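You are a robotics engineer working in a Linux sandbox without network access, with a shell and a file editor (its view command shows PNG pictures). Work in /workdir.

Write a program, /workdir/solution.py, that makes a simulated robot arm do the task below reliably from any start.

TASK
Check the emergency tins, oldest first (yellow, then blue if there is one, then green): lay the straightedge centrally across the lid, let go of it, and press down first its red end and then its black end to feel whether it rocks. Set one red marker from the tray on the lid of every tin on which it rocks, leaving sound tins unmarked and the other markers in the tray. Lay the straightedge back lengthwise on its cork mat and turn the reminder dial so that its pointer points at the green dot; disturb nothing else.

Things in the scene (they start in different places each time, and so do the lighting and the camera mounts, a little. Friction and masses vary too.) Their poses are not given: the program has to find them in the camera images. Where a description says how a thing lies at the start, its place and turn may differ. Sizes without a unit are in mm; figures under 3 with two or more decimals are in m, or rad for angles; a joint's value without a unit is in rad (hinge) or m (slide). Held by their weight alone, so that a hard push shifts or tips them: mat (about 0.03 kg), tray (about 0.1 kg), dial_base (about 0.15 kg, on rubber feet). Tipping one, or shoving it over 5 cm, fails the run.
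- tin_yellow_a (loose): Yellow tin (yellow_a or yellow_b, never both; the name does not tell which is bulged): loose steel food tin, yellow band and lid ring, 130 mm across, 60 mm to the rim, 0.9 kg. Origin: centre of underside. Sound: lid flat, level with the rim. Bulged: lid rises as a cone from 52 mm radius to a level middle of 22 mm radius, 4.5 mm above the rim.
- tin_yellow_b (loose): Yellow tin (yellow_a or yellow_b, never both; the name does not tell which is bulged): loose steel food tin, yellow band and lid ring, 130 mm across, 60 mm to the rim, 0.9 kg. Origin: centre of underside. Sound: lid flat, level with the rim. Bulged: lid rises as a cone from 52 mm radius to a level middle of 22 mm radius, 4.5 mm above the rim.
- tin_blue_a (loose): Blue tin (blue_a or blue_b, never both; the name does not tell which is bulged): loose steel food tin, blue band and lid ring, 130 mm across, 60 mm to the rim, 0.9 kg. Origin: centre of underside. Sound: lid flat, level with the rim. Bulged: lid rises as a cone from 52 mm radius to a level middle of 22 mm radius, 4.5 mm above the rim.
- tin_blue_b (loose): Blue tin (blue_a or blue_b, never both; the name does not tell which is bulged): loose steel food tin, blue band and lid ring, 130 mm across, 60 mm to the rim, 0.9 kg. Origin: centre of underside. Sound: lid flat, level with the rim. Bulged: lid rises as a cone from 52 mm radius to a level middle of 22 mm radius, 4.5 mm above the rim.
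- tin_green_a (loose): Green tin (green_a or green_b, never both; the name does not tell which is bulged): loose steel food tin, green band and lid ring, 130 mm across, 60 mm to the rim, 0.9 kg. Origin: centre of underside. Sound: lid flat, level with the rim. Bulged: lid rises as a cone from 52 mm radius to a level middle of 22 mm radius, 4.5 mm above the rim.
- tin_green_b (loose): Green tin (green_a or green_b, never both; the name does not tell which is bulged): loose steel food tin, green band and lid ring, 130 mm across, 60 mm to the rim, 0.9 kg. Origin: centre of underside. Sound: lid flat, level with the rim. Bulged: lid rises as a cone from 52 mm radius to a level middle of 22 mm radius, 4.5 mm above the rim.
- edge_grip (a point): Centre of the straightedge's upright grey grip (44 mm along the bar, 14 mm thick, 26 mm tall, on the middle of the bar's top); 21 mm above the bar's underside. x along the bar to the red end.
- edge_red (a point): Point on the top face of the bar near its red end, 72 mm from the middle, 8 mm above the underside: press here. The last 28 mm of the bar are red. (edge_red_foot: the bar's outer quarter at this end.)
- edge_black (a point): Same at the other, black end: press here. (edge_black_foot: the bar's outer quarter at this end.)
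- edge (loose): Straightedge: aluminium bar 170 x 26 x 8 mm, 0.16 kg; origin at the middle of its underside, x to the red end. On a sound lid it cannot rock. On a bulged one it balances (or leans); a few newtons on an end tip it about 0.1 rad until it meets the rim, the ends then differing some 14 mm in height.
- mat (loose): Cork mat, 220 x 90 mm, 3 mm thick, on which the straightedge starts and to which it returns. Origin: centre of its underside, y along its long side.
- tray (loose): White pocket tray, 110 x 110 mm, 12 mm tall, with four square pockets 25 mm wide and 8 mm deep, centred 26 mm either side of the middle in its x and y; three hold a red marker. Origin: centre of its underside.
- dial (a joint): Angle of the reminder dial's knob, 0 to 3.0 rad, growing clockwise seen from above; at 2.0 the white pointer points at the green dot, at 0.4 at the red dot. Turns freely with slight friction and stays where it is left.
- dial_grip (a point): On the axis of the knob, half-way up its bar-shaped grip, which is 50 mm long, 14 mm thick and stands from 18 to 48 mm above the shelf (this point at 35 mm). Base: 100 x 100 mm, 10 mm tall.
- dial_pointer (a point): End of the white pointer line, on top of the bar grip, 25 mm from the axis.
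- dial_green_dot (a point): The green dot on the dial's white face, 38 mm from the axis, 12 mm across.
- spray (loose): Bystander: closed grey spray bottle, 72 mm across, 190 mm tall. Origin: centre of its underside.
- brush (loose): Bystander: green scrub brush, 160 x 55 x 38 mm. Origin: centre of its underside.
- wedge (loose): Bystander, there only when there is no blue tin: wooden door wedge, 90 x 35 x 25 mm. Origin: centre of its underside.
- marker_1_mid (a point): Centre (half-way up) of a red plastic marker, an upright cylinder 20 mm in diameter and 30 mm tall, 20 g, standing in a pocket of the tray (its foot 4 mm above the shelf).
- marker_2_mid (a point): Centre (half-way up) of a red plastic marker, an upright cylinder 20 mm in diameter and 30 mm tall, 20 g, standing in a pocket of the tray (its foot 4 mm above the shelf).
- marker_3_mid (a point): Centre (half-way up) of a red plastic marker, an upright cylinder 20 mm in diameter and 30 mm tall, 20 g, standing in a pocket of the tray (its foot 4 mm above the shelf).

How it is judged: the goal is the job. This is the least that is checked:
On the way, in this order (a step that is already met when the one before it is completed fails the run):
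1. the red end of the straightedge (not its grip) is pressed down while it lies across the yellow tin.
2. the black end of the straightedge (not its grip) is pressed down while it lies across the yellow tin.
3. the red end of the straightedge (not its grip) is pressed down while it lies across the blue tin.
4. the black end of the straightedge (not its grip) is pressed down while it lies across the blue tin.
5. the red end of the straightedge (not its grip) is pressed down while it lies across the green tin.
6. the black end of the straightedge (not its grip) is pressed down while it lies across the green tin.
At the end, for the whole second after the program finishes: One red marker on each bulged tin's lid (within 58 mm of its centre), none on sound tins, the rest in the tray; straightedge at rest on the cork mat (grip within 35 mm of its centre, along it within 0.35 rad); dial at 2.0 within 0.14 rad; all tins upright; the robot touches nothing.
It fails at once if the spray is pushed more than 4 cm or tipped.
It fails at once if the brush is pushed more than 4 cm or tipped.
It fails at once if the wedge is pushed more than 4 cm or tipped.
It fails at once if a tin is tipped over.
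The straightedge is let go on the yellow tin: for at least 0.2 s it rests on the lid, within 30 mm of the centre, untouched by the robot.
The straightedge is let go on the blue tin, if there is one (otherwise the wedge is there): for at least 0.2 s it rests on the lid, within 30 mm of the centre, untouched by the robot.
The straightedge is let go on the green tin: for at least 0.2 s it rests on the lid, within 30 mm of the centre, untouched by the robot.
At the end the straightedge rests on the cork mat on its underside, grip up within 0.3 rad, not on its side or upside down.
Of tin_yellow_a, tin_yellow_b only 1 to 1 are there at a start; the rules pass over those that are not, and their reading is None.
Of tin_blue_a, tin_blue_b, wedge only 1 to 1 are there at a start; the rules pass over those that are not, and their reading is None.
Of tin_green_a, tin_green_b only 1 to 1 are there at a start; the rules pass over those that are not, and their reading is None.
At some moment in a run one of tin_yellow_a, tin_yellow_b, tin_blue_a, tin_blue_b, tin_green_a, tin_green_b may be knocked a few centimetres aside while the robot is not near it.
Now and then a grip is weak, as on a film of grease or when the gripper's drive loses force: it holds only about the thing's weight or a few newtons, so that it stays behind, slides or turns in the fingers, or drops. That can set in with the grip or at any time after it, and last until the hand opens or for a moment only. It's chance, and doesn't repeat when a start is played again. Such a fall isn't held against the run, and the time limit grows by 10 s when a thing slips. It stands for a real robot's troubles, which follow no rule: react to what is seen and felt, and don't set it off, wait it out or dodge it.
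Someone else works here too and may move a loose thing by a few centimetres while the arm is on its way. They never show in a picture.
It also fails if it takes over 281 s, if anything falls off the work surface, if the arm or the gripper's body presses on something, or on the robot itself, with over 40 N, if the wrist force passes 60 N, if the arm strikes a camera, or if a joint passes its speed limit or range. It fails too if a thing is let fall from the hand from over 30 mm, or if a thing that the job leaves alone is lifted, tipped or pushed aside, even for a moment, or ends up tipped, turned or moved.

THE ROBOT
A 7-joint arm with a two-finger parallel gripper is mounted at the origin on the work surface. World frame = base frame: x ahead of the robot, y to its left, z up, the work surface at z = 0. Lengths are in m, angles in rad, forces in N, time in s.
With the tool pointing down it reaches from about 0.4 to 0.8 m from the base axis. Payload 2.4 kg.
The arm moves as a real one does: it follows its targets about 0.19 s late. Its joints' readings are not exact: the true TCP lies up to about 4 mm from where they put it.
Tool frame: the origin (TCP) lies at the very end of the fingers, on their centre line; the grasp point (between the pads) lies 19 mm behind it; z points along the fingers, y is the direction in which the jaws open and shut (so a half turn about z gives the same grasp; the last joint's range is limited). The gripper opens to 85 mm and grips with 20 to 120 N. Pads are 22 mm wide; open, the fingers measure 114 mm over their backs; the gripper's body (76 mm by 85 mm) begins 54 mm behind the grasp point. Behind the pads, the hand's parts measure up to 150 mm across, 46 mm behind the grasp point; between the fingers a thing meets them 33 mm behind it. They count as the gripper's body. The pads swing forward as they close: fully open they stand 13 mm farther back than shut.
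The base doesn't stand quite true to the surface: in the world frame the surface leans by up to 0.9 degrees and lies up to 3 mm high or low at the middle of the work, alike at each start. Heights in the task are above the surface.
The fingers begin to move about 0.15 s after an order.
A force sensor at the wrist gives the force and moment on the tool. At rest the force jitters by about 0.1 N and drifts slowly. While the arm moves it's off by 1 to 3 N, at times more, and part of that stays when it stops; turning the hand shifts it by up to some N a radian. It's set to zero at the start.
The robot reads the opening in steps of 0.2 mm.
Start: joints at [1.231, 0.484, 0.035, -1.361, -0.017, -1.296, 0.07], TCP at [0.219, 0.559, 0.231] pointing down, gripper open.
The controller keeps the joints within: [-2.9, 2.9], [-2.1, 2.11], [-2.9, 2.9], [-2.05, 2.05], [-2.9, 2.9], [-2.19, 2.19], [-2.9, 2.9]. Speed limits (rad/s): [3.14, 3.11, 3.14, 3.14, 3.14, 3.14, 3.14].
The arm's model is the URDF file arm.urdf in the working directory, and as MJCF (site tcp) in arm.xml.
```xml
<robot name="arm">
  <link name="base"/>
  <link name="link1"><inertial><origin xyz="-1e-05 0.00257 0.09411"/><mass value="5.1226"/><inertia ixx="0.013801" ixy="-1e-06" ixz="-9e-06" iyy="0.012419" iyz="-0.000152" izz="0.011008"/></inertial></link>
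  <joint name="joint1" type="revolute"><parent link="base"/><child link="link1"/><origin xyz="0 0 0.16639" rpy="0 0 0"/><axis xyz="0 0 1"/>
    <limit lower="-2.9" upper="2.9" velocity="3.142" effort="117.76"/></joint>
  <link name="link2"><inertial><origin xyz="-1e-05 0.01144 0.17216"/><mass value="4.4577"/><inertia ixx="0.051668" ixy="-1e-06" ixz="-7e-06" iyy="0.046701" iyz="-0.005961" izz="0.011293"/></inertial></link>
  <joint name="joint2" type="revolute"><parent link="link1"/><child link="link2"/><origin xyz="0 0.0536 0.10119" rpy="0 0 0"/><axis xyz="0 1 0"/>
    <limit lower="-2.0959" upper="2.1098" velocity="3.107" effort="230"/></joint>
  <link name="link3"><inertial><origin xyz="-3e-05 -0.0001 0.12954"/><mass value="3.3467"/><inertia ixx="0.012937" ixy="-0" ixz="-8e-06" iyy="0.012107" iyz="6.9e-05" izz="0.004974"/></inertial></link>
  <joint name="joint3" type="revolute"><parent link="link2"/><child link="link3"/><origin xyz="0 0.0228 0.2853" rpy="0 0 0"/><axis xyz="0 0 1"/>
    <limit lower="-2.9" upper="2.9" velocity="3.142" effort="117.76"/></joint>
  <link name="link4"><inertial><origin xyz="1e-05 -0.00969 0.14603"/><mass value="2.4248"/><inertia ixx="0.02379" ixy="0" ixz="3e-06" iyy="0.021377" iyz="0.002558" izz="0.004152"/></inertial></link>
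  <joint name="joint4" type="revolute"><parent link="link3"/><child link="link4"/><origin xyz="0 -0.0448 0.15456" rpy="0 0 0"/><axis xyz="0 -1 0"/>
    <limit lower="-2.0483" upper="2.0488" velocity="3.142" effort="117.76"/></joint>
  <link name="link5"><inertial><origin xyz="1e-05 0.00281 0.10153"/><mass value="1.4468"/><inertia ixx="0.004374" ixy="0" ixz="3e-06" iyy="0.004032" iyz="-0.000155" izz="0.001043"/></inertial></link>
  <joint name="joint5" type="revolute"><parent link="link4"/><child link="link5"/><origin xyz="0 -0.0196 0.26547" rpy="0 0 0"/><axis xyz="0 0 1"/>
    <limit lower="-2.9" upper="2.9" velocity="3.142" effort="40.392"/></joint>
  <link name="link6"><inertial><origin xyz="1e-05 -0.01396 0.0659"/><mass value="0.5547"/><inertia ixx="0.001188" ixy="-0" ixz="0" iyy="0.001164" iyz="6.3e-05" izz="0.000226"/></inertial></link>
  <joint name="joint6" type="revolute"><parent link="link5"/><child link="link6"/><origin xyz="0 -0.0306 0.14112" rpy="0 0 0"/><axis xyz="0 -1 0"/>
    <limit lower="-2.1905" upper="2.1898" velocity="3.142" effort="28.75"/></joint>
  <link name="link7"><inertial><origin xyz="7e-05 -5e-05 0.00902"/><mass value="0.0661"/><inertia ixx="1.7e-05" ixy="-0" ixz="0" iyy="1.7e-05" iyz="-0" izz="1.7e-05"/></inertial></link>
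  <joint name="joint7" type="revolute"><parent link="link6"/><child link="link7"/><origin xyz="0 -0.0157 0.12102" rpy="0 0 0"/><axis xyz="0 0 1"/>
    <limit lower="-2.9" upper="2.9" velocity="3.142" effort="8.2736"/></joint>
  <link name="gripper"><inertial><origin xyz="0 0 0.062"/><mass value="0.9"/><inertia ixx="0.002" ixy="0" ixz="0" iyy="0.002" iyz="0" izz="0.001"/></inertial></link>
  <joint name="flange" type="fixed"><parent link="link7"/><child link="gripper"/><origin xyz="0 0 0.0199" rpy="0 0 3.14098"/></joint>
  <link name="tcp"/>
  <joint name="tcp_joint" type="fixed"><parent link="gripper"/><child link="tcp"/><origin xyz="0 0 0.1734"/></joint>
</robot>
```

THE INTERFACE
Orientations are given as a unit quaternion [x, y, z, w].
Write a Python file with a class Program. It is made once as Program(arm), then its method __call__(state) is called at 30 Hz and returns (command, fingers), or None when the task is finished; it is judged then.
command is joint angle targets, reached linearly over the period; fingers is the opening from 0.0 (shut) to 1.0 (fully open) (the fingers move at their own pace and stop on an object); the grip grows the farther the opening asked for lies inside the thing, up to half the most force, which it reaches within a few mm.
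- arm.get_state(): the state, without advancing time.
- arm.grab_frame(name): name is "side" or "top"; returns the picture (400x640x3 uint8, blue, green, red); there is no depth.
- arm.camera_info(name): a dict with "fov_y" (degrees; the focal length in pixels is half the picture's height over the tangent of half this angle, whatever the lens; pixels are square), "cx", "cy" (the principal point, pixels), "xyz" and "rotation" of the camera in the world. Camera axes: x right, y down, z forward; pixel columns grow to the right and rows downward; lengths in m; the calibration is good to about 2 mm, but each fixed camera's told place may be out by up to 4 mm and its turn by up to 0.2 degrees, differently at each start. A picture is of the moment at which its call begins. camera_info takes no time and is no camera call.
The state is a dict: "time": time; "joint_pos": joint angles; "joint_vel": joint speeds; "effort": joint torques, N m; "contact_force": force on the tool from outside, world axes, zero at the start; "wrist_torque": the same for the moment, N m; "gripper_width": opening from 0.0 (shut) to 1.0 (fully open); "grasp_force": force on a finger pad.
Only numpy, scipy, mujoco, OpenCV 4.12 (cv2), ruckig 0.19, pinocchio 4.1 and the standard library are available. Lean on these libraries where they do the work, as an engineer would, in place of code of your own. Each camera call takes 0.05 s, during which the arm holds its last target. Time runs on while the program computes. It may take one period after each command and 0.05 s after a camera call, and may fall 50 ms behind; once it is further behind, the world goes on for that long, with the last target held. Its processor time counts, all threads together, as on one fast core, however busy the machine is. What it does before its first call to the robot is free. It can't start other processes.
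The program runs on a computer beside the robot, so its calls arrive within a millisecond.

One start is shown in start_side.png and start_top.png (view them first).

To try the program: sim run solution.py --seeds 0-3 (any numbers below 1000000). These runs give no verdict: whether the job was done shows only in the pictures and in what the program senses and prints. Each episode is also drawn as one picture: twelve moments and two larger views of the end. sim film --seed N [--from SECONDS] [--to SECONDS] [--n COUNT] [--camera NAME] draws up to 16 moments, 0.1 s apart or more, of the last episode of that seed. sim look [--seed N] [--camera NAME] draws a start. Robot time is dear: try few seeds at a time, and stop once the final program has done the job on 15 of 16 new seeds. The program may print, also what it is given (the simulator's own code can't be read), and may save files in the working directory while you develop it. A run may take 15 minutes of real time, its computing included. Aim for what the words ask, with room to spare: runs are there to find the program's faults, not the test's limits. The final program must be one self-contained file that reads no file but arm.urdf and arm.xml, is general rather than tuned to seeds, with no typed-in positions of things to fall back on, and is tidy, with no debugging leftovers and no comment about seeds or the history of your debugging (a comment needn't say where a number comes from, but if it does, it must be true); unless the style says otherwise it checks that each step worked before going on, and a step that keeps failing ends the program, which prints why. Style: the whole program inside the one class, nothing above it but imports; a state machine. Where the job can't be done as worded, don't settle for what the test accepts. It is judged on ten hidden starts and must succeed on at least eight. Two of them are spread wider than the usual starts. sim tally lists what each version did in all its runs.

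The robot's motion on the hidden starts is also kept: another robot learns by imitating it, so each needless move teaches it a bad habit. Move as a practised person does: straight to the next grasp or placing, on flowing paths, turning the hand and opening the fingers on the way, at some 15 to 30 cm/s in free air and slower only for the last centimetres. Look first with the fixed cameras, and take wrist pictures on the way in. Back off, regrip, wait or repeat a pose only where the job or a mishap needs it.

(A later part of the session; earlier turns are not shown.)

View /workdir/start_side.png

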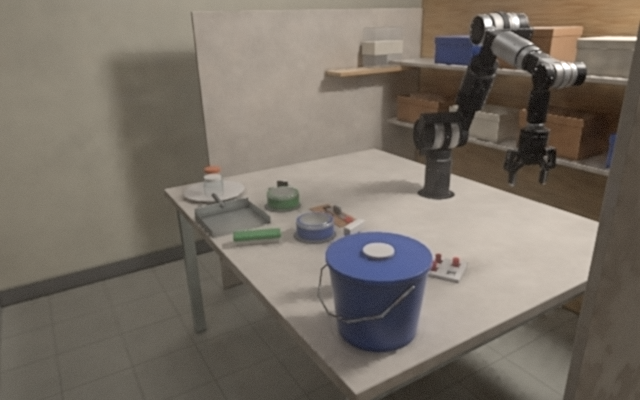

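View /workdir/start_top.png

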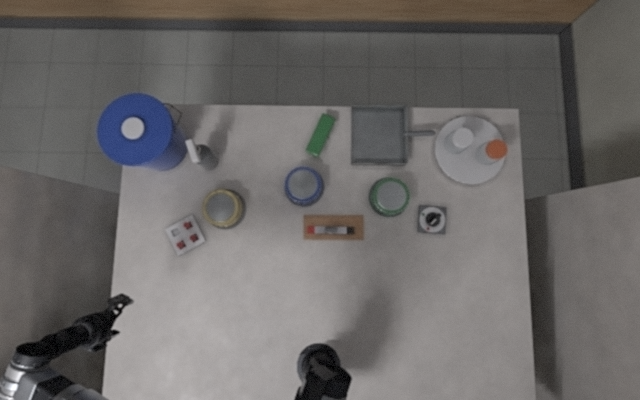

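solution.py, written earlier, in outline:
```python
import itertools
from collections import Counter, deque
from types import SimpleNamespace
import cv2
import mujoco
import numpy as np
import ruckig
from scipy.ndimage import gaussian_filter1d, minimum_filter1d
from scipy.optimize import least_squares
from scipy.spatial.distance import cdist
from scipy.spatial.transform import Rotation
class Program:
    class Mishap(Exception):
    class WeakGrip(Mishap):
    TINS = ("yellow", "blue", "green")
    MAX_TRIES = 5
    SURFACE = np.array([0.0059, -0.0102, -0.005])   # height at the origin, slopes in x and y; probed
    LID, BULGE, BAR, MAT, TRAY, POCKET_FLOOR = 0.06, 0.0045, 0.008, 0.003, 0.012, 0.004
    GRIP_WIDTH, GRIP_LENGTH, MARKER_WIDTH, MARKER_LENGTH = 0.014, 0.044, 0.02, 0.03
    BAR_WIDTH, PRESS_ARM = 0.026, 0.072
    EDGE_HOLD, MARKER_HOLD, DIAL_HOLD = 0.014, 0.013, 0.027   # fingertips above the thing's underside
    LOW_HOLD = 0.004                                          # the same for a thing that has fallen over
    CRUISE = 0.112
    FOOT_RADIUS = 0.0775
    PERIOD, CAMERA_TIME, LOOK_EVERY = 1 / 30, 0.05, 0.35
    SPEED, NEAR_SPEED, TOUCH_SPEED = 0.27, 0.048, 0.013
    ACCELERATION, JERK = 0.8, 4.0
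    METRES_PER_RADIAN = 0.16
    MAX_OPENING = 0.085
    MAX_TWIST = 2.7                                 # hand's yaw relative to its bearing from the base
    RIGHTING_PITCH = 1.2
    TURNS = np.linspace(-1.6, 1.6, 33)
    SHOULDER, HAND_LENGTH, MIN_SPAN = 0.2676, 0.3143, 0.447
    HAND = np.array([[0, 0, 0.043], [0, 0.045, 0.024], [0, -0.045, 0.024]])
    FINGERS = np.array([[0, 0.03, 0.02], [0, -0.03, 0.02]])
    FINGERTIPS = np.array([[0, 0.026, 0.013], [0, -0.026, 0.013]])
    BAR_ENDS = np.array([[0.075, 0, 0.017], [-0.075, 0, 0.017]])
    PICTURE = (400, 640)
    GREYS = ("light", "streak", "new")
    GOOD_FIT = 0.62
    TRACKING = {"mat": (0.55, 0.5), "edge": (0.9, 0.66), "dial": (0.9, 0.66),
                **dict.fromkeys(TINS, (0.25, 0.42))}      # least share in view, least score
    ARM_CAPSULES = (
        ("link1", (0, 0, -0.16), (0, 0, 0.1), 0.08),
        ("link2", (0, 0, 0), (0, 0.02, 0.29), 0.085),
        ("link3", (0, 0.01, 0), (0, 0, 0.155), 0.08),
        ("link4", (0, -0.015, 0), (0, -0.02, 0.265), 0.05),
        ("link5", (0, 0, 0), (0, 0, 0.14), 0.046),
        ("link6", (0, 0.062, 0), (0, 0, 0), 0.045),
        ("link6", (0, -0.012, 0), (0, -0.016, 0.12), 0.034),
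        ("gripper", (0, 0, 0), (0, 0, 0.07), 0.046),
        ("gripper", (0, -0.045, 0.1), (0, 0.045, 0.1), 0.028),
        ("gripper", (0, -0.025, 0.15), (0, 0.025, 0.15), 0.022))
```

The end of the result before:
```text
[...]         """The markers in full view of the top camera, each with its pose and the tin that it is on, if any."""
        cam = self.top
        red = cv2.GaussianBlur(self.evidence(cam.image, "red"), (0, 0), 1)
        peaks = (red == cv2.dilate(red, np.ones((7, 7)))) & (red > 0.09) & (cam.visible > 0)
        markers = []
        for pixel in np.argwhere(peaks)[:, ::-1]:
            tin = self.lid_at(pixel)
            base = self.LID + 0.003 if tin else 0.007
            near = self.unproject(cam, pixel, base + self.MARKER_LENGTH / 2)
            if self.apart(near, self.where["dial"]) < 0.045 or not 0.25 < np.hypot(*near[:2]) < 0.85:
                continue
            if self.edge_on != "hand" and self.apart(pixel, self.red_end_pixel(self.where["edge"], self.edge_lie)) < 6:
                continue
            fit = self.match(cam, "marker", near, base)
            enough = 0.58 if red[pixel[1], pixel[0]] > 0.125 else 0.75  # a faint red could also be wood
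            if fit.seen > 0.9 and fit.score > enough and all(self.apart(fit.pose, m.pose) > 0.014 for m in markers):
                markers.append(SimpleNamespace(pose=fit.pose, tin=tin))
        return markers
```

```bash
cd /workdir && md5sum solution.py && sim run solution.py --seeds 100-107 > final1.log 2>&1; cat final1.log
```

```text
0ec9cea58f28a77d859f4f364f15667d  solution.py
seed 100: ran (1.97 s)
  peaks (forces smoothed over 0.04 s; joint_speed as a share of its limit): {'wrist_N': 0.06, 'joint_speed': 0.0}
  printed:
    0.0 s, survey: not found: mat.
    0.2 s, survey: not found: mat.
    0.3 s, survey: not found: mat.
    0.4 s, survey: not found: mat.
    Giving up: survey failed 5 times, lastly because not found: mat.
seed 101: ran (66.25 s, 0.45 s of it while the program computed)
  peaks (forces smoothed over 0.04 s; joint_speed as a share of its limit): {'wrist_N': 27.17, 'joint_speed': 0.5}; upsets: ['tin_yellow_b knocked at 30.4 s']
  printed:
    The yellow tin is bulged (rocking resistance [1.28 1.64] N).
    The blue tin is sound (rocking resistance [-0.12  0.29] N).
    The green tin is bulged (rocking resistance [2.02 1.81] N).
    Done. Marked: green, yellow.
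seed 102: ran (54.13 s, 0.52 s of it while the program computed)
  peaks (forces smoothed over 0.04 s; joint_speed as a share of its limit): {'wrist_N': 18.51, 'joint_speed': 0.42}; upsets: ['tin_green_b knocked at 10.8 s']
  printed:
    The yellow tin is bulged (rocking resistance [1.51 1.72] N).
    The green tin is bulged (rocking resistance [1.79 1.61] N).
    Done. Marked: green, yellow.
seed 103: ran (40.06 s, 0.54 s of it while the program computed)
  peaks (forces smoothed over 0.04 s; joint_speed as a share of its limit): {'wrist_N': 19.88, 'joint_speed': 0.42}; upsets: ['tin_green_a knocked at 31.2 s']
  printed:
    The yellow tin is sound (rocking resistance [0.17 0.5 ] N).
    The green tin is sound (rocking resistance [-0.37 -0.01] N).
    Done. Marked: none.
seed 104: ran (54.35 s, 0.32 s of it while the program computed)
  peaks (forces smoothed over 0.04 s; joint_speed as a share of its limit): {'wrist_N': 15.2, 'joint_speed': 0.42}; upsets: ['tin_yellow_b knocked at 29.1 s']
  printed:
    The yellow tin is bulged (rocking resistance [1.75 1.59] N).
    The green tin is bulged (rocking resistance [1.76 1.73] N).
    Done. Marked: green, yellow.
seed 105: ran (40.86 s, 0.61 s of it while the program computed)
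  peaks (forces smoothed over 0.04 s; joint_speed as a share of its limit): {'wrist_N': 21.49, 'joint_speed': 0.42}; upsets: ['tin_yellow_a knocked at 29.1 s']
  printed:
    The yellow tin is sound (rocking resistance [-0.36 -0.06] N).
    The green tin is sound (rocking resistance [0.32 0.16] N).
    Done. Marked: none.
seed 106: ran (47.63 s, 0.94 s of it while the program computed)
  peaks (forces smoothed over 0.04 s; joint_speed as a share of its limit): {'wrist_N': 23.71, 'joint_speed': 0.42}; upsets: ['tin_yellow_a knocked at 45.1 s']
  printed:
    The yellow tin is sound (rocking resistance [-0.3   0.05] N).
    The green tin is bulged (rocking resistance [1.9  1.29] N).
    Done. Marked: green.
seed 107: ran (66.4 s, 0.5 s of it while the program computed)
  peaks (forces smoothed over 0.04 s; joint_speed as a share of its limit): {'wrist_N': 25.68, 'joint_speed': 0.42}; upsets: ['tin_blue_a knocked at 51.3 s']
  printed:
    The yellow tin is sound (rocking resistance [-0.18 -0.62] N).
    The blue tin is bulged (rocking resistance [1.42 1.73] N).
    The green tin is bulged (rocking resistance [1.6  1.88] N).
    Done. Marked: blue, green.
seed 100 drawn, picture: /workdir/pics/film_100_100.png
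seed 101 drawn, picture: /workdir/pics/film_100_101.png
seed 102 drawn, picture: /workdir/pics/film_100_102.png
seed 103 drawn, picture: /workdir/pics/film_100_103.png
seed 104 drawn, picture: /workdir/pics/film_100_104.png
seed 105 drawn, picture: /workdir/pics/film_100_105.png
seed 106 drawn, picture: /workdir/pics/film_100_106.png
seed 107 drawn, picture: /workdir/pics/film_100_107.png
8 run
```

```bash
cd /workdir && cat u.py; ls; sim look --seed 100 --camera top
```

```text
import pickle,cv2,numpy as np
from scipy.spatial.transform import Rotation as R
def load(s): 
    d=pickle.load(open('data/s%d.pkl'%s,'rb'))
    for n in('top','side'): d[n+'m']=np.mean(d[n],0).astype(np.float32)
    return d
def proj(i,P):
    c=(P-i['xyz'])@R.from_quat(i['rotation']).as_matrix(); f=200/np.tan(np.radians(i['fov_y'])/2)
    return c[...,:2]/c[...,2:]*f+[i['cx'],i['cy']]
def rect(im,i,c,hx,hy,z,res):
    x=c[0]-np.arange(-hx,hx,res);y=c[1]-np.arange(-hy,hy,res)
    X,Y=np.meshgrid(x,y,indexing='ij');uv=proj(i,np.stack([X,Y,X*0+z],-1)).astype(np.float32)
    return cv2.remap(im,uv[...,0],uv[...,1],cv2.INTER_CUBIC)
class Fake:
    def __init__(s,d): s.d=d; s.k=0
    def camera_info(s,n): return s.d['info'][n]
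    def grab_frame(s,n): s.k+=1; return s.d[n][s.k%len(s.d[n])]
    def get_state(s): return s.d['st']
np.set_printoptions(precision=3,suppress=True,linewidth=200)
def runlog(s):
    f=open('logs/s%d.pkl'%s,'rb');info=pickle.load(f);L=[];FR=[]
    while 1:
        try: a,b=pickle.load(f)
        except Exception: break
        L+=a;FR+=b
    return info,L,FR
all.log
arm.urdf
arm.xml
build.sh
data
dev.py
drop_e.py
drop_m.py
ed.py
exp.pkl
exp.py
final1.log
fr.py
g.log
go.sh
grab.py
keep
logs
m0.png
m1.png
pics
pl.py
run.log
solution.py
src
start_side.png
start_top.png
t1.py
t2.py
t3.py
t4.py
t5.py
t6.py
t7.py
t8.py
tr.py
u.py
wk.py
z.png
z2.png
z3.png
z4.png
picture: /workdir/pics/look_27.png
```

View /workdir/pics/look_27.png

```bash
cd /workdir && cat grab.py; head -8 g.log; ls data | head -50 | tr '\n' ' '
```

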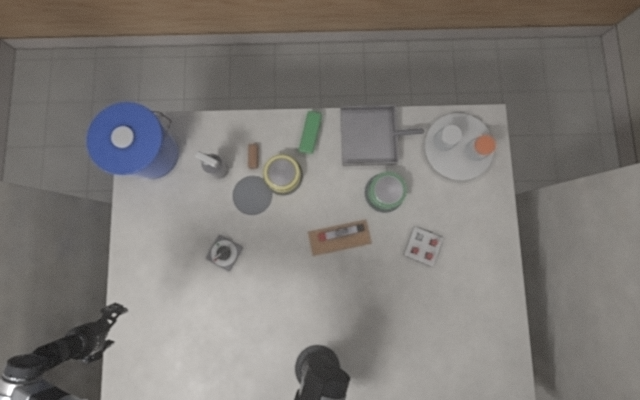

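```text
import numpy as np, cv2, pickle, time, os
class Program:
    def __init__(s, arm):
        s.arm=arm
    def __call__(s, st):
        a=s.arm
        d={'info':{n:a.camera_info(n) for n in('top','side')},'st':st}
        d['top']=[a.grab_frame('top') for _ in range(4)]
        d['side']=[a.grab_frame('side') for _ in range(2)]
        n='data/g%d.pkl'%(abs(d['info']['top']['xyz'][0])*1e8)
        pickle.dump(d,open(n,'wb')); print(n)
        return None
seed 0: ran (1.6 s)
  peaks (forces smoothed over 0.04 s; joint_speed as a share of its limit): {'wrist_N': 0.03, 'joint_speed': 0.0}
  printed:
    data/g43107366.pkl
seed 1: ran (1.6 s)
  peaks (forces smoothed over 0.04 s; joint_speed as a share of its limit): {'wrist_N': 0.03, 'joint_speed': 0.0}
  printed:
    data/g41628013.pkl
s0.pkl s1.pkl s10.pkl s11.pkl s12.pkl s13.pkl s14.pkl s15.pkl s16.pkl s17.pkl s18.pkl s19.pkl s2.pkl s20.pkl s21.pkl s22.pkl s23.pkl s24.pkl s25.pkl s26.pkl s27.pkl s28.pkl s29.pkl s3.pkl s30.pkl s31.pkl s4.pkl s5.pkl s6.pkl s7.pkl s8.pkl s9.pkl
```

```bash
cd /workdir && time sim run grab.py --seeds 100,200-247 > g.log 2>&1; python - <<'F'
import re,os
for s,n in re.findall(r'seed (\d+):.*?(data/g\d+.pkl)',open('g.log').read(),re.S): os.rename(n,'data/s%s.pkl'%s)
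F
tail -3 g.log; ls data | wc -l
cat > t9.py <<'F'
from u import *; from solution import Program
import glob,re,sys
seeds=sorted(int(re.findall(r'\d+',f)[0]) for f in glob.glob('data/s*.pkl'))
class P(Program):
    def find(s,name,*a):
        f=super().find(name,*a); s.sc[name]=f.score; return f
    def search(s,cam,name,*a,**k):
        f=super().search(cam,name,*a,**k)
        if name in('edge','spray'): s.sc[name]=f.score
        return f
    def accept(s,n,f): s.where[n]=f.pose
for s in seeds:
    d=load(s);p=P(Fake(d));p.sc={};p(d['st']);p(d['st'])
    print(s,p.activity.__name__,' '.join('%s %.2f'%(k[:3],v) for k,v in p.sc.items()),'turn %.2f'%p.dial_turn(),p.where['mat'],'e-m %.0f'%(1e3*p.apart(p.where['mat'],p.where['edge'])),p.where['spray'][:2],len(p.side_sees))
F
python t9.py
```

```text
  printed:
    data/g41655167.pkl
49 run
81
0 take_edge yel 0.93 blu 0.90 gre 0.90 mat 0.80 edg 0.84 dia 0.85 spr 0.73 turn -1.43 [ 0.513 -0.023 -1.652] e-m 9 [0.706 0.415] 2
1 take_edge yel 0.94 blu 0.91 gre 0.89 mat 0.79 edg 0.82 dia 0.83 spr 0.80 turn -1.21 [ 0.413  0.131 -1.527] e-m 8 [0.673 0.398] 3
2 take_edge yel 0.91 blu 0.91 gre 0.89 mat 0.83 edg 0.80 dia 0.82 spr 0.83 turn -1.34 [ 0.544  0.102 -1.481] e-m 4 [0.727 0.388] 2
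3 take_edge yel 0.91 blu 0.87 gre 0.90 mat 0.77 edg 0.77 dia 0.83 spr 0.85 turn -1.73 [ 0.427  0.125 -1.598] e-m 10 [0.698 0.405] 3
4 take_edge yel 0.94 blu 0.25 gre 0.91 mat 0.80 edg 0.79 dia 0.84 spr 0.80 turn -1.69 [ 0.477 -0.008 -1.579] e-m 6 [0.712 0.383] 2
5 take_edge yel 0.93 blu 0.87 gre 0.87 mat 0.81 edg 0.84 dia 0.84 spr 0.74 turn -1.33 [ 0.522  0.005 -1.667] e-m 6 [0.725 0.349] 2
6 take_edge yel 0.93 blu 0.22 gre 0.91 mat 0.74 edg 0.78 dia 0.78 spr 0.83 turn -1.49 [ 0.506 -0.037 -1.406] e-m 4 [0.672 0.415] 2
7 take_edge yel 0.92 blu 0.93 gre 0.90 mat 0.80 edg 0.81 dia 0.85 spr 0.73 turn -1.70 [ 0.491  0.115 -1.398] e-m 6 [0.717 0.405] 3
8 take_edge yel 0.93 blu 0.81 gre 0.90 mat 0.74 edg 0.83 dia 0.83 spr 0.64 turn -1.79 [0.51  0.111 1.353] e-m 4 [0.724 0.412] 2
9 take_edge yel 0.86 blu 0.88 gre 0.92 mat 0.79 edg 0.87 dia 0.84 spr 0.71 turn -1.38 [ 0.459 -0.01  -1.354] e-m 6 [0.714 0.422] 2
10 take_edge yel 0.96 blu 0.29 gre 0.90 mat 0.80 edg 0.84 dia 0.82 spr 0.76 turn -1.33 [ 0.479 -0.122 -1.589] e-m 2 [0.686 0.369] 2
11 take_edge yel 0.94 blu 0.91 gre 0.89 mat 0.75 edg 0.80 dia 0.83 spr 0.74 turn -1.70 [ 0.547  0.077 -1.6  ] e-m 9 [0.709 0.41 ] 2
12 take_edge yel 0.92 blu 0.90 gre 0.90 mat 0.79 edg 0.88 dia 0.84 spr 0.75 turn -1.20 [ 0.504 -0.009 -1.365] e-m 4 [0.721 0.422] 2
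13 take_edge yel 0.89 blu 0.40 gre 0.85 mat 0.80 edg 0.83 dia 0.81 spr 0.78 turn -1.48 [ 0.456 -0.039 -1.591] e-m 11 [0.731 0.399] 1
14 take_edge yel 0.94 blu 0.26 gre 0.90 mat 0.82 edg 0.81 dia 0.83 spr 0.75 turn -1.06 [ 0.488  0.041 -1.404] e-m 4 [0.682 0.361] 1
15 take_edge yel 0.91 blu 0.20 gre 0.82 mat 0.69 edg 0.76 dia 0.81 spr 0.77 turn -1.74 [ 0.522 -0.074 -1.517] e-m 8 [0.683 0.417] 2
16 take_edge yel 0.94 blu 0.29 gre 0.88 mat 0.77 edg 0.77 dia 0.83 spr 0.77 turn -1.53 [ 0.456 -0.146 -1.511] e-m 11 [0.684 0.413] 0
17 take_edge yel 0.92 blu 0.89 gre 0.90 mat 0.81 edg 0.81 dia 0.83 spr 0.63 turn -1.44 [ 0.406 -0.156  1.33 ] e-m 8 [0.667 0.345] 3
18 take_edge yel 0.94 blu 0.89 gre 0.92 mat 0.77 edg 0.78 dia 0.82 spr 0.85 turn -1.39 [ 0.434 -0.089 -1.631] e-m 7 [0.682 0.344] 3
19 take_edge yel 0.89 blu 0.90 gre 0.82 mat 0.73 edg 0.82 dia 0.76 spr 0.77 turn -1.27 [ 0.46  -0.012 -1.573] e-m 8 [0.67  0.392] 2
20 take_edge yel 0.88 blu 0.37 gre 0.88 mat 0.76 edg 0.82 dia 0.81 spr 0.79 turn -1.12 [0.446 0.016 1.363] e-m 4 [0.661 0.363] 2
21 take_edge yel 0.85 blu 0.27 gre 0.87 mat 0.80 edg 0.78 dia 0.80 spr 0.71 turn -1.19 [ 0.456 -0.081 -1.475] e-m 3 [0.68  0.382] 2
22 take_edge yel 0.91 blu 0.24 gre 0.89 mat 0.76 edg 0.79 dia 0.83 spr 0.85 turn -1.26 [ 0.519  0.08  -1.31 ] e-m 11 [0.655 0.418] 2
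23 take_edge yel 0.91 blu 0.81 gre 0.88 mat 0.79 edg 0.81 dia 0.84 spr 0.83 turn -1.29 [ 0.497  0.08  -1.586] e-m 7 [0.706 0.384] 3
24 take_edge yel 0.91 blu 0.37 gre 0.91 mat 0.80 edg 0.85 dia 0.84 spr 0.79 turn -1.78 [ 0.463  0.011 -1.571] e-m 9 [0.711 0.402] 2
25 take_edge yel 0.91 blu 0.28 gre 0.87 mat 0.80 edg 0.79 dia 0.83 spr 0.63 turn -1.10 [ 0.481  0.014 -1.536] e-m 9 [0.686 0.384] 1
26 take_edge yel 0.95 blu 0.89 gre 0.87 mat 0.82 edg 0.79 dia 0.84 spr 0.71 turn -1.66 [ 0.464 -0.147 -1.421] e-m 6 [0.712 0.424] 2
27 take_edge yel 0.93 blu 0.89 gre 0.87 mat 0.73 edg 0.78 dia 0.79 spr 0.75 turn -1.24 [ 0.478 -0.017 -1.518] e-m 5 [0.701 0.432] 2
28 take_edge yel 0.82 blu 0.31 gre 0.84 mat 0.77 edg 0.77 dia 0.84 spr 0.78 turn -1.18 [ 0.548 -0.079  1.416] e-m 10 [0.655 0.416] 1
29 take_edge yel 0.94 blu 0.88 gre 0.85 mat 0.80 edg 0.82 dia 0.85 spr 0.80 turn -1.39 [ 0.431 -0.042 -1.54 ] e-m 12 [0.701 0.359] 2
30 take_edge yel 0.92 blu 0.91 gre 0.82 mat 0.78 edg 0.82 dia 0.80 spr 0.75 turn -1.42 [ 0.522 -0.008 -1.321] e-m 1 [0.677 0.371] 2
31 take_edge yel 0.91 blu 0.91 gre 0.89 mat 0.78 edg 0.82 dia 0.84 spr 0.72 turn -1.57 [0.439 0.079 1.333] e-m 13 [0.713 0.344] 2
100 take_edge yel 0.95 blu 0.26 gre 0.92 mat 0.61 edg 0.82 dia 0.80 spr 0.74 turn -1.59 [ 0.452 -0.091 -1.389] e-m 17 [0.707 0.341] 2
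200 take_edge yel 0.94 blu 0.92 gre 0.93 mat 0.78 edg 0.80 dia 0.82 spr 0.75 turn -1.53 [ 0.489  0.048 -1.571] e-m 12 [0.727 0.367] 2
201 take_edge yel 0.94 blu 0.28 gre 0.91 mat 0.77 edg 0.82 dia 0.86 spr 0.82 turn -1.83 [ 0.49   0.087 -1.526] e-m 6 [0.671 0.343] 2
202 take_edge yel 0.93 blu 0.91 gre 0.91 mat 0.80 edg 0.87 dia 0.82 spr 0.66 turn -1.31 [ 0.528 -0.044 -1.58 ] e-m 3 [0.71  0.364] 2
203 take_edge yel 0.93 blu 0.89 gre 0.90 mat 0.72 edg 0.80 dia 0.85 spr 0.65 turn -1.71 [ 0.511  0.065 -1.505] e-m 11 [0.668 0.421] 2
204 take_edge yel 0.90 blu 0.90 gre 0.87 mat 0.77 edg 0.78 dia 0.84 spr 0.83 turn -1.14 [ 0.423  0.107 -1.671] e-m 8 [0.622 0.425] 2
205 take_edge yel 0.91 blu 0.32 gre 0.91 mat 0.74 edg 0.80 dia 0.81 spr 0.58 turn -1.50 [ 0.47  -0.096 -1.656] e-m 6 [0.665 0.433] 1
206 take_edge yel 0.92 blu 0.88 gre 0.89 mat 0.75 edg 0.80 dia 0.80 spr 0.69 turn -1.50 [ 0.474 -0.042 -1.675] e-m 6 [0.664 0.391] 2
207 take_edge yel 0.90 blu 0.26 gre 0.91 mat 0.72 edg 0.82 dia 0.82 spr 0.74 turn -1.17 [ 0.443  0.056 -1.622] e-m 4 [0.703 0.379] 2
208 take_edge yel 0.95 blu 0.37 gre 0.90 mat 0.80 edg 0.77 dia 0.83 spr 0.78 turn -1.57 [ 0.426 -0.067 -1.472] e-m 8 [0.701 0.347] 1
209 take_edge yel 0.91 blu 0.92 gre 0.83 mat 0.79 edg 0.78 dia 0.83 spr 0.79 turn -1.49 [0.5   0.103 1.326] e-m 8 [0.709 0.406] 2
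210 take_edge yel 0.92 blu 0.76 gre 0.88 mat 0.59 edg 0.82 dia 0.84 spr 0.75 turn -1.62 [ 0.514 -0.074 -1.416] e-m 19 [0.696 0.398] 2
211 take_edge yel 0.93 blu 0.90 gre 0.90 mat 0.80 edg 0.79 dia 0.84 spr 0.79 turn -1.63 [ 0.463 -0.095 -1.371] e-m 9 [0.684 0.372] 2
212 take_edge yel 0.94 blu 0.88 gre 0.90 mat 0.77 edg 0.83 dia 0.83 spr 0.78 turn -1.52 [ 0.431  0.002 -1.489] e-m 11 [0.699 0.42 ] 2
213 take_edge yel 0.90 blu 0.32 gre 0.82 mat 0.70 edg 0.75 dia 0.83 spr 0.58 turn -1.79 [ 0.448  0.049 -1.421] e-m 10 [0.739 0.378] 1
214 take_edge yel 0.91 blu 0.91 gre 0.85 mat 0.78 edg 0.81 dia 0.83 spr 0.75 turn -1.17 [ 0.447 -0.017 -1.567] e-m 6 [0.719 0.391] 2
215 take_edge yel 0.91 blu 0.89 gre 0.91 mat 0.78 edg 0.81 dia 0.84 spr 0.83 turn -1.64 [ 0.449 -0.114 -1.509] e-m 3 [0.715 0.391] 2
216 take_edge yel 0.92 blu 0.88 gre 0.92 mat 0.71 edg 0.87 dia 0.84 spr 0.81 turn -1.53 [ 0.483 -0.125  1.386] e-m 17 [0.738 0.349] 2
217 take_edge yel 0.91 blu 0.90 gre 0.89 mat 0.74 edg 0.81 dia 0.80 spr 0.75 turn -1.75 [ 0.49  -0.093 -1.576] e-m 11 [0.72  0.369] 2
218 take_edge yel 0.90 blu 0.89 gre 0.88 mat 0.79 edg 0.81 dia 0.80 spr 0.82 turn -1.39 [ 0.5   -0.113 -1.461] e-m 8 [0.664 0.365] 2
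219 take_edge yel 0.91 blu 0.91 gre 0.78 mat 0.75 edg 0.81 dia 0.82 spr 0.54 turn -1.42 [ 0.516  0.036 -1.668] e-m 13 [0.714 0.411] 3
220 take_edge yel 0.92 blu 0.24 gre 0.84 mat 0.76 edg 0.77 dia 0.81 spr 0.63 turn -1.15 [0.495 0.043 1.363] e-m 6 [0.716 0.379] 1
221 take_edge yel 0.92 blu 0.87 gre 0.88 mat 0.80 edg 0.83 dia 0.83 spr 0.75 turn -1.30 [ 0.545 -0.069 -1.373] e-m 5 [0.707 0.408] 2
222 take_edge yel 0.91 blu 0.89 gre 0.84 mat 0.71 edg 0.79 dia 0.83 spr 0.81 turn -1.44 [ 0.517 -0.069 -1.602] e-m 13 [0.662 0.376] 2
223 take_edge yel 0.94 blu 0.90 gre 0.89 mat 0.80 edg 0.86 dia 0.85 spr 0.80 turn -1.30 [ 0.468 -0.076 -1.437] e-m 9 [0.703 0.413] 2
224 take_edge yel 0.90 blu 0.85 gre 0.88 mat 0.78 edg 0.82 dia 0.83 spr 0.75 turn -1.30 [ 0.428 -0.063 -1.497] e-m 6 [0.732 0.373] 2
225 take_edge yel 0.94 blu 0.88 gre 0.85 mat 0.80 edg 0.81 dia 0.83 spr 0.81 turn -1.31 [ 0.512 -0.092  1.415] e-m 3 [0.718 0.427] 2
226 take_edge yel 0.90 blu 0.89 gre 0.87 mat 0.80 edg 0.78 dia 0.79 spr 0.76 turn -1.88 [ 0.424 -0.059 -1.582] e-m 9 [0.686 0.374] 2
227 take_edge yel 0.94 blu 0.23 gre 0.85 mat 0.79 edg 0.80 dia 0.82 spr 0.64 turn -1.71 [ 0.538 -0.017 -1.488] e-m 10 [0.729 0.375] 2
228 take_edge yel 0.90 blu 0.89 gre 0.93 mat 0.77 edg 0.82 dia 0.86 spr 0.76 turn -1.28 [ 0.508  0.044 -1.377] e-m 7 [0.726 0.396] 2
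229 take_edge yel 0.92 blu 0.86 gre 0.89 mat 0.79 edg 0.83 dia 0.82 spr 0.81 turn -1.13 [ 0.473 -0.047  1.405] e-m 10 [0.718 0.349] 2
230 take_edge yel 0.92 blu 0.90 gre 0.88 mat 0.77 edg 0.80 dia 0.79 spr 0.73 turn -1.73 [ 0.455 -0.123 -1.42 ] e-m 11 [0.738 0.414] 1
231 take_edge yel 0.91 blu 0.36 gre 0.89 mat 0.77 edg 0.80 dia 0.83 spr 0.77 turn -1.76 [ 0.439 -0.083 -1.61 ] e-m 2 [0.677 0.413] 1
232 take_edge yel 0.95 blu 0.34 gre 0.87 mat 0.82 edg 0.86 dia 0.81 spr 0.75 turn -1.43 [ 0.44   0.067 -1.584] e-m 7 [0.687 0.369] 1
233 take_edge yel 0.93 blu 0.25 gre 0.87 mat 0.82 edg 0.85 dia 0.85 spr 0.57 turn -1.42 [ 0.527 -0.106 -1.487] e-m 4 [0.672 0.412] 2
234 take_edge yel 0.91 blu 0.91 gre 0.87 mat 0.77 edg 0.79 dia 0.86 spr 0.68 turn -1.73 [ 0.458  0.042 -1.493] e-m 1 [0.7   0.391] 3
235 take_edge yel 0.90 blu 0.36 gre 0.88 mat 0.68 edg 0.75 dia 0.83 spr 0.85 turn -0.96 [ 0.514  0.138 -1.38 ] e-m 11 [0.735 0.395] 2
236 take_edge yel 0.94 blu 0.85 gre 0.88 mat 0.80 edg 0.79 dia 0.83 spr 0.74 turn -1.10 [ 0.513 -0.004 -1.466] e-m 6 [0.715 0.366] 3
237 take_edge yel 0.92 blu 0.87 gre 0.91 mat 0.77 edg 0.75 dia 0.83 spr 0.63 turn -1.37 [ 0.559  0.104 -1.601] e-m 7 [0.744 0.34 ] 2
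238 take_edge yel 0.93 blu 0.85 gre 0.87 mat 0.79 edg 0.85 dia 0.83 spr 0.86 turn -1.48 [ 0.47  -0.048  1.376] e-m 5 [0.729 0.403] 2
239 take_edge yel 0.94 blu 0.90 gre 0.91 mat 0.78 edg 0.81 dia 0.82 spr 0.78 turn -1.37 [ 0.416  0.079 -1.513] e-m 9 [0.675 0.406] 3
240 take_edge yel 0.94 blu 0.88 gre 0.91 mat 0.78 edg 0.85 dia 0.84 spr 0.72 turn -1.49 [ 0.438 -0.012 -1.387] e-m 8 [0.683 0.416] 3
241 take_edge yel 0.91 blu 0.85 gre 0.89 mat 0.73 edg 0.85 dia 0.84 spr 0.84 turn -1.19 [ 0.461 -0.08  -1.497] e-m 13 [0.681 0.396] 2
242 take_edge yel 0.92 blu 0.19 gre 0.91 mat 0.76 edg 0.79 dia 0.83 spr 0.72 turn -1.68 [ 0.53  -0.052 -1.339] e-m 9 [0.709 0.391] 2
243 take_edge yel 0.94 blu 0.88 gre 0.89 mat 0.76 edg 0.79 dia 0.81 spr 0.74 turn -1.71 [ 0.438 -0.138 -1.507] e-m 9 [0.721 0.409] 1
244 take_edge yel 0.93 blu 0.27 gre 0.88 mat 0.73 edg 0.86 dia 0.82 spr 0.76 turn -1.70 [ 0.529  0.002 -1.667] e-m 9 [0.669 0.396] 1
245 take_edge yel 0.87 blu 0.88 gre 0.88 mat 0.73 edg 0.76 dia 0.78 spr 0.75 turn -1.13 [ 0.468  0.103 -1.327] e-m 9 [0.686 0.363] 2
246 take_edge yel 0.94 blu 0.92 gre 0.90 mat 0.81 edg 0.87 dia 0.82 spr 0.74 turn -1.68 [ 0.542  0.08  -1.328] e-m 3 [0.666 0.423] 2
247 take_edge yel 0.91 blu 0.25 gre 0.87 mat 0.78 edg 0.82 dia 0.84 spr 0.81 turn -1.76 [ 0.478  0.026 -1.377] e-m 4 [0.691 0.337] 2

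real	2m19.109s
user	0m0.052s
sys	0m0.022s
```

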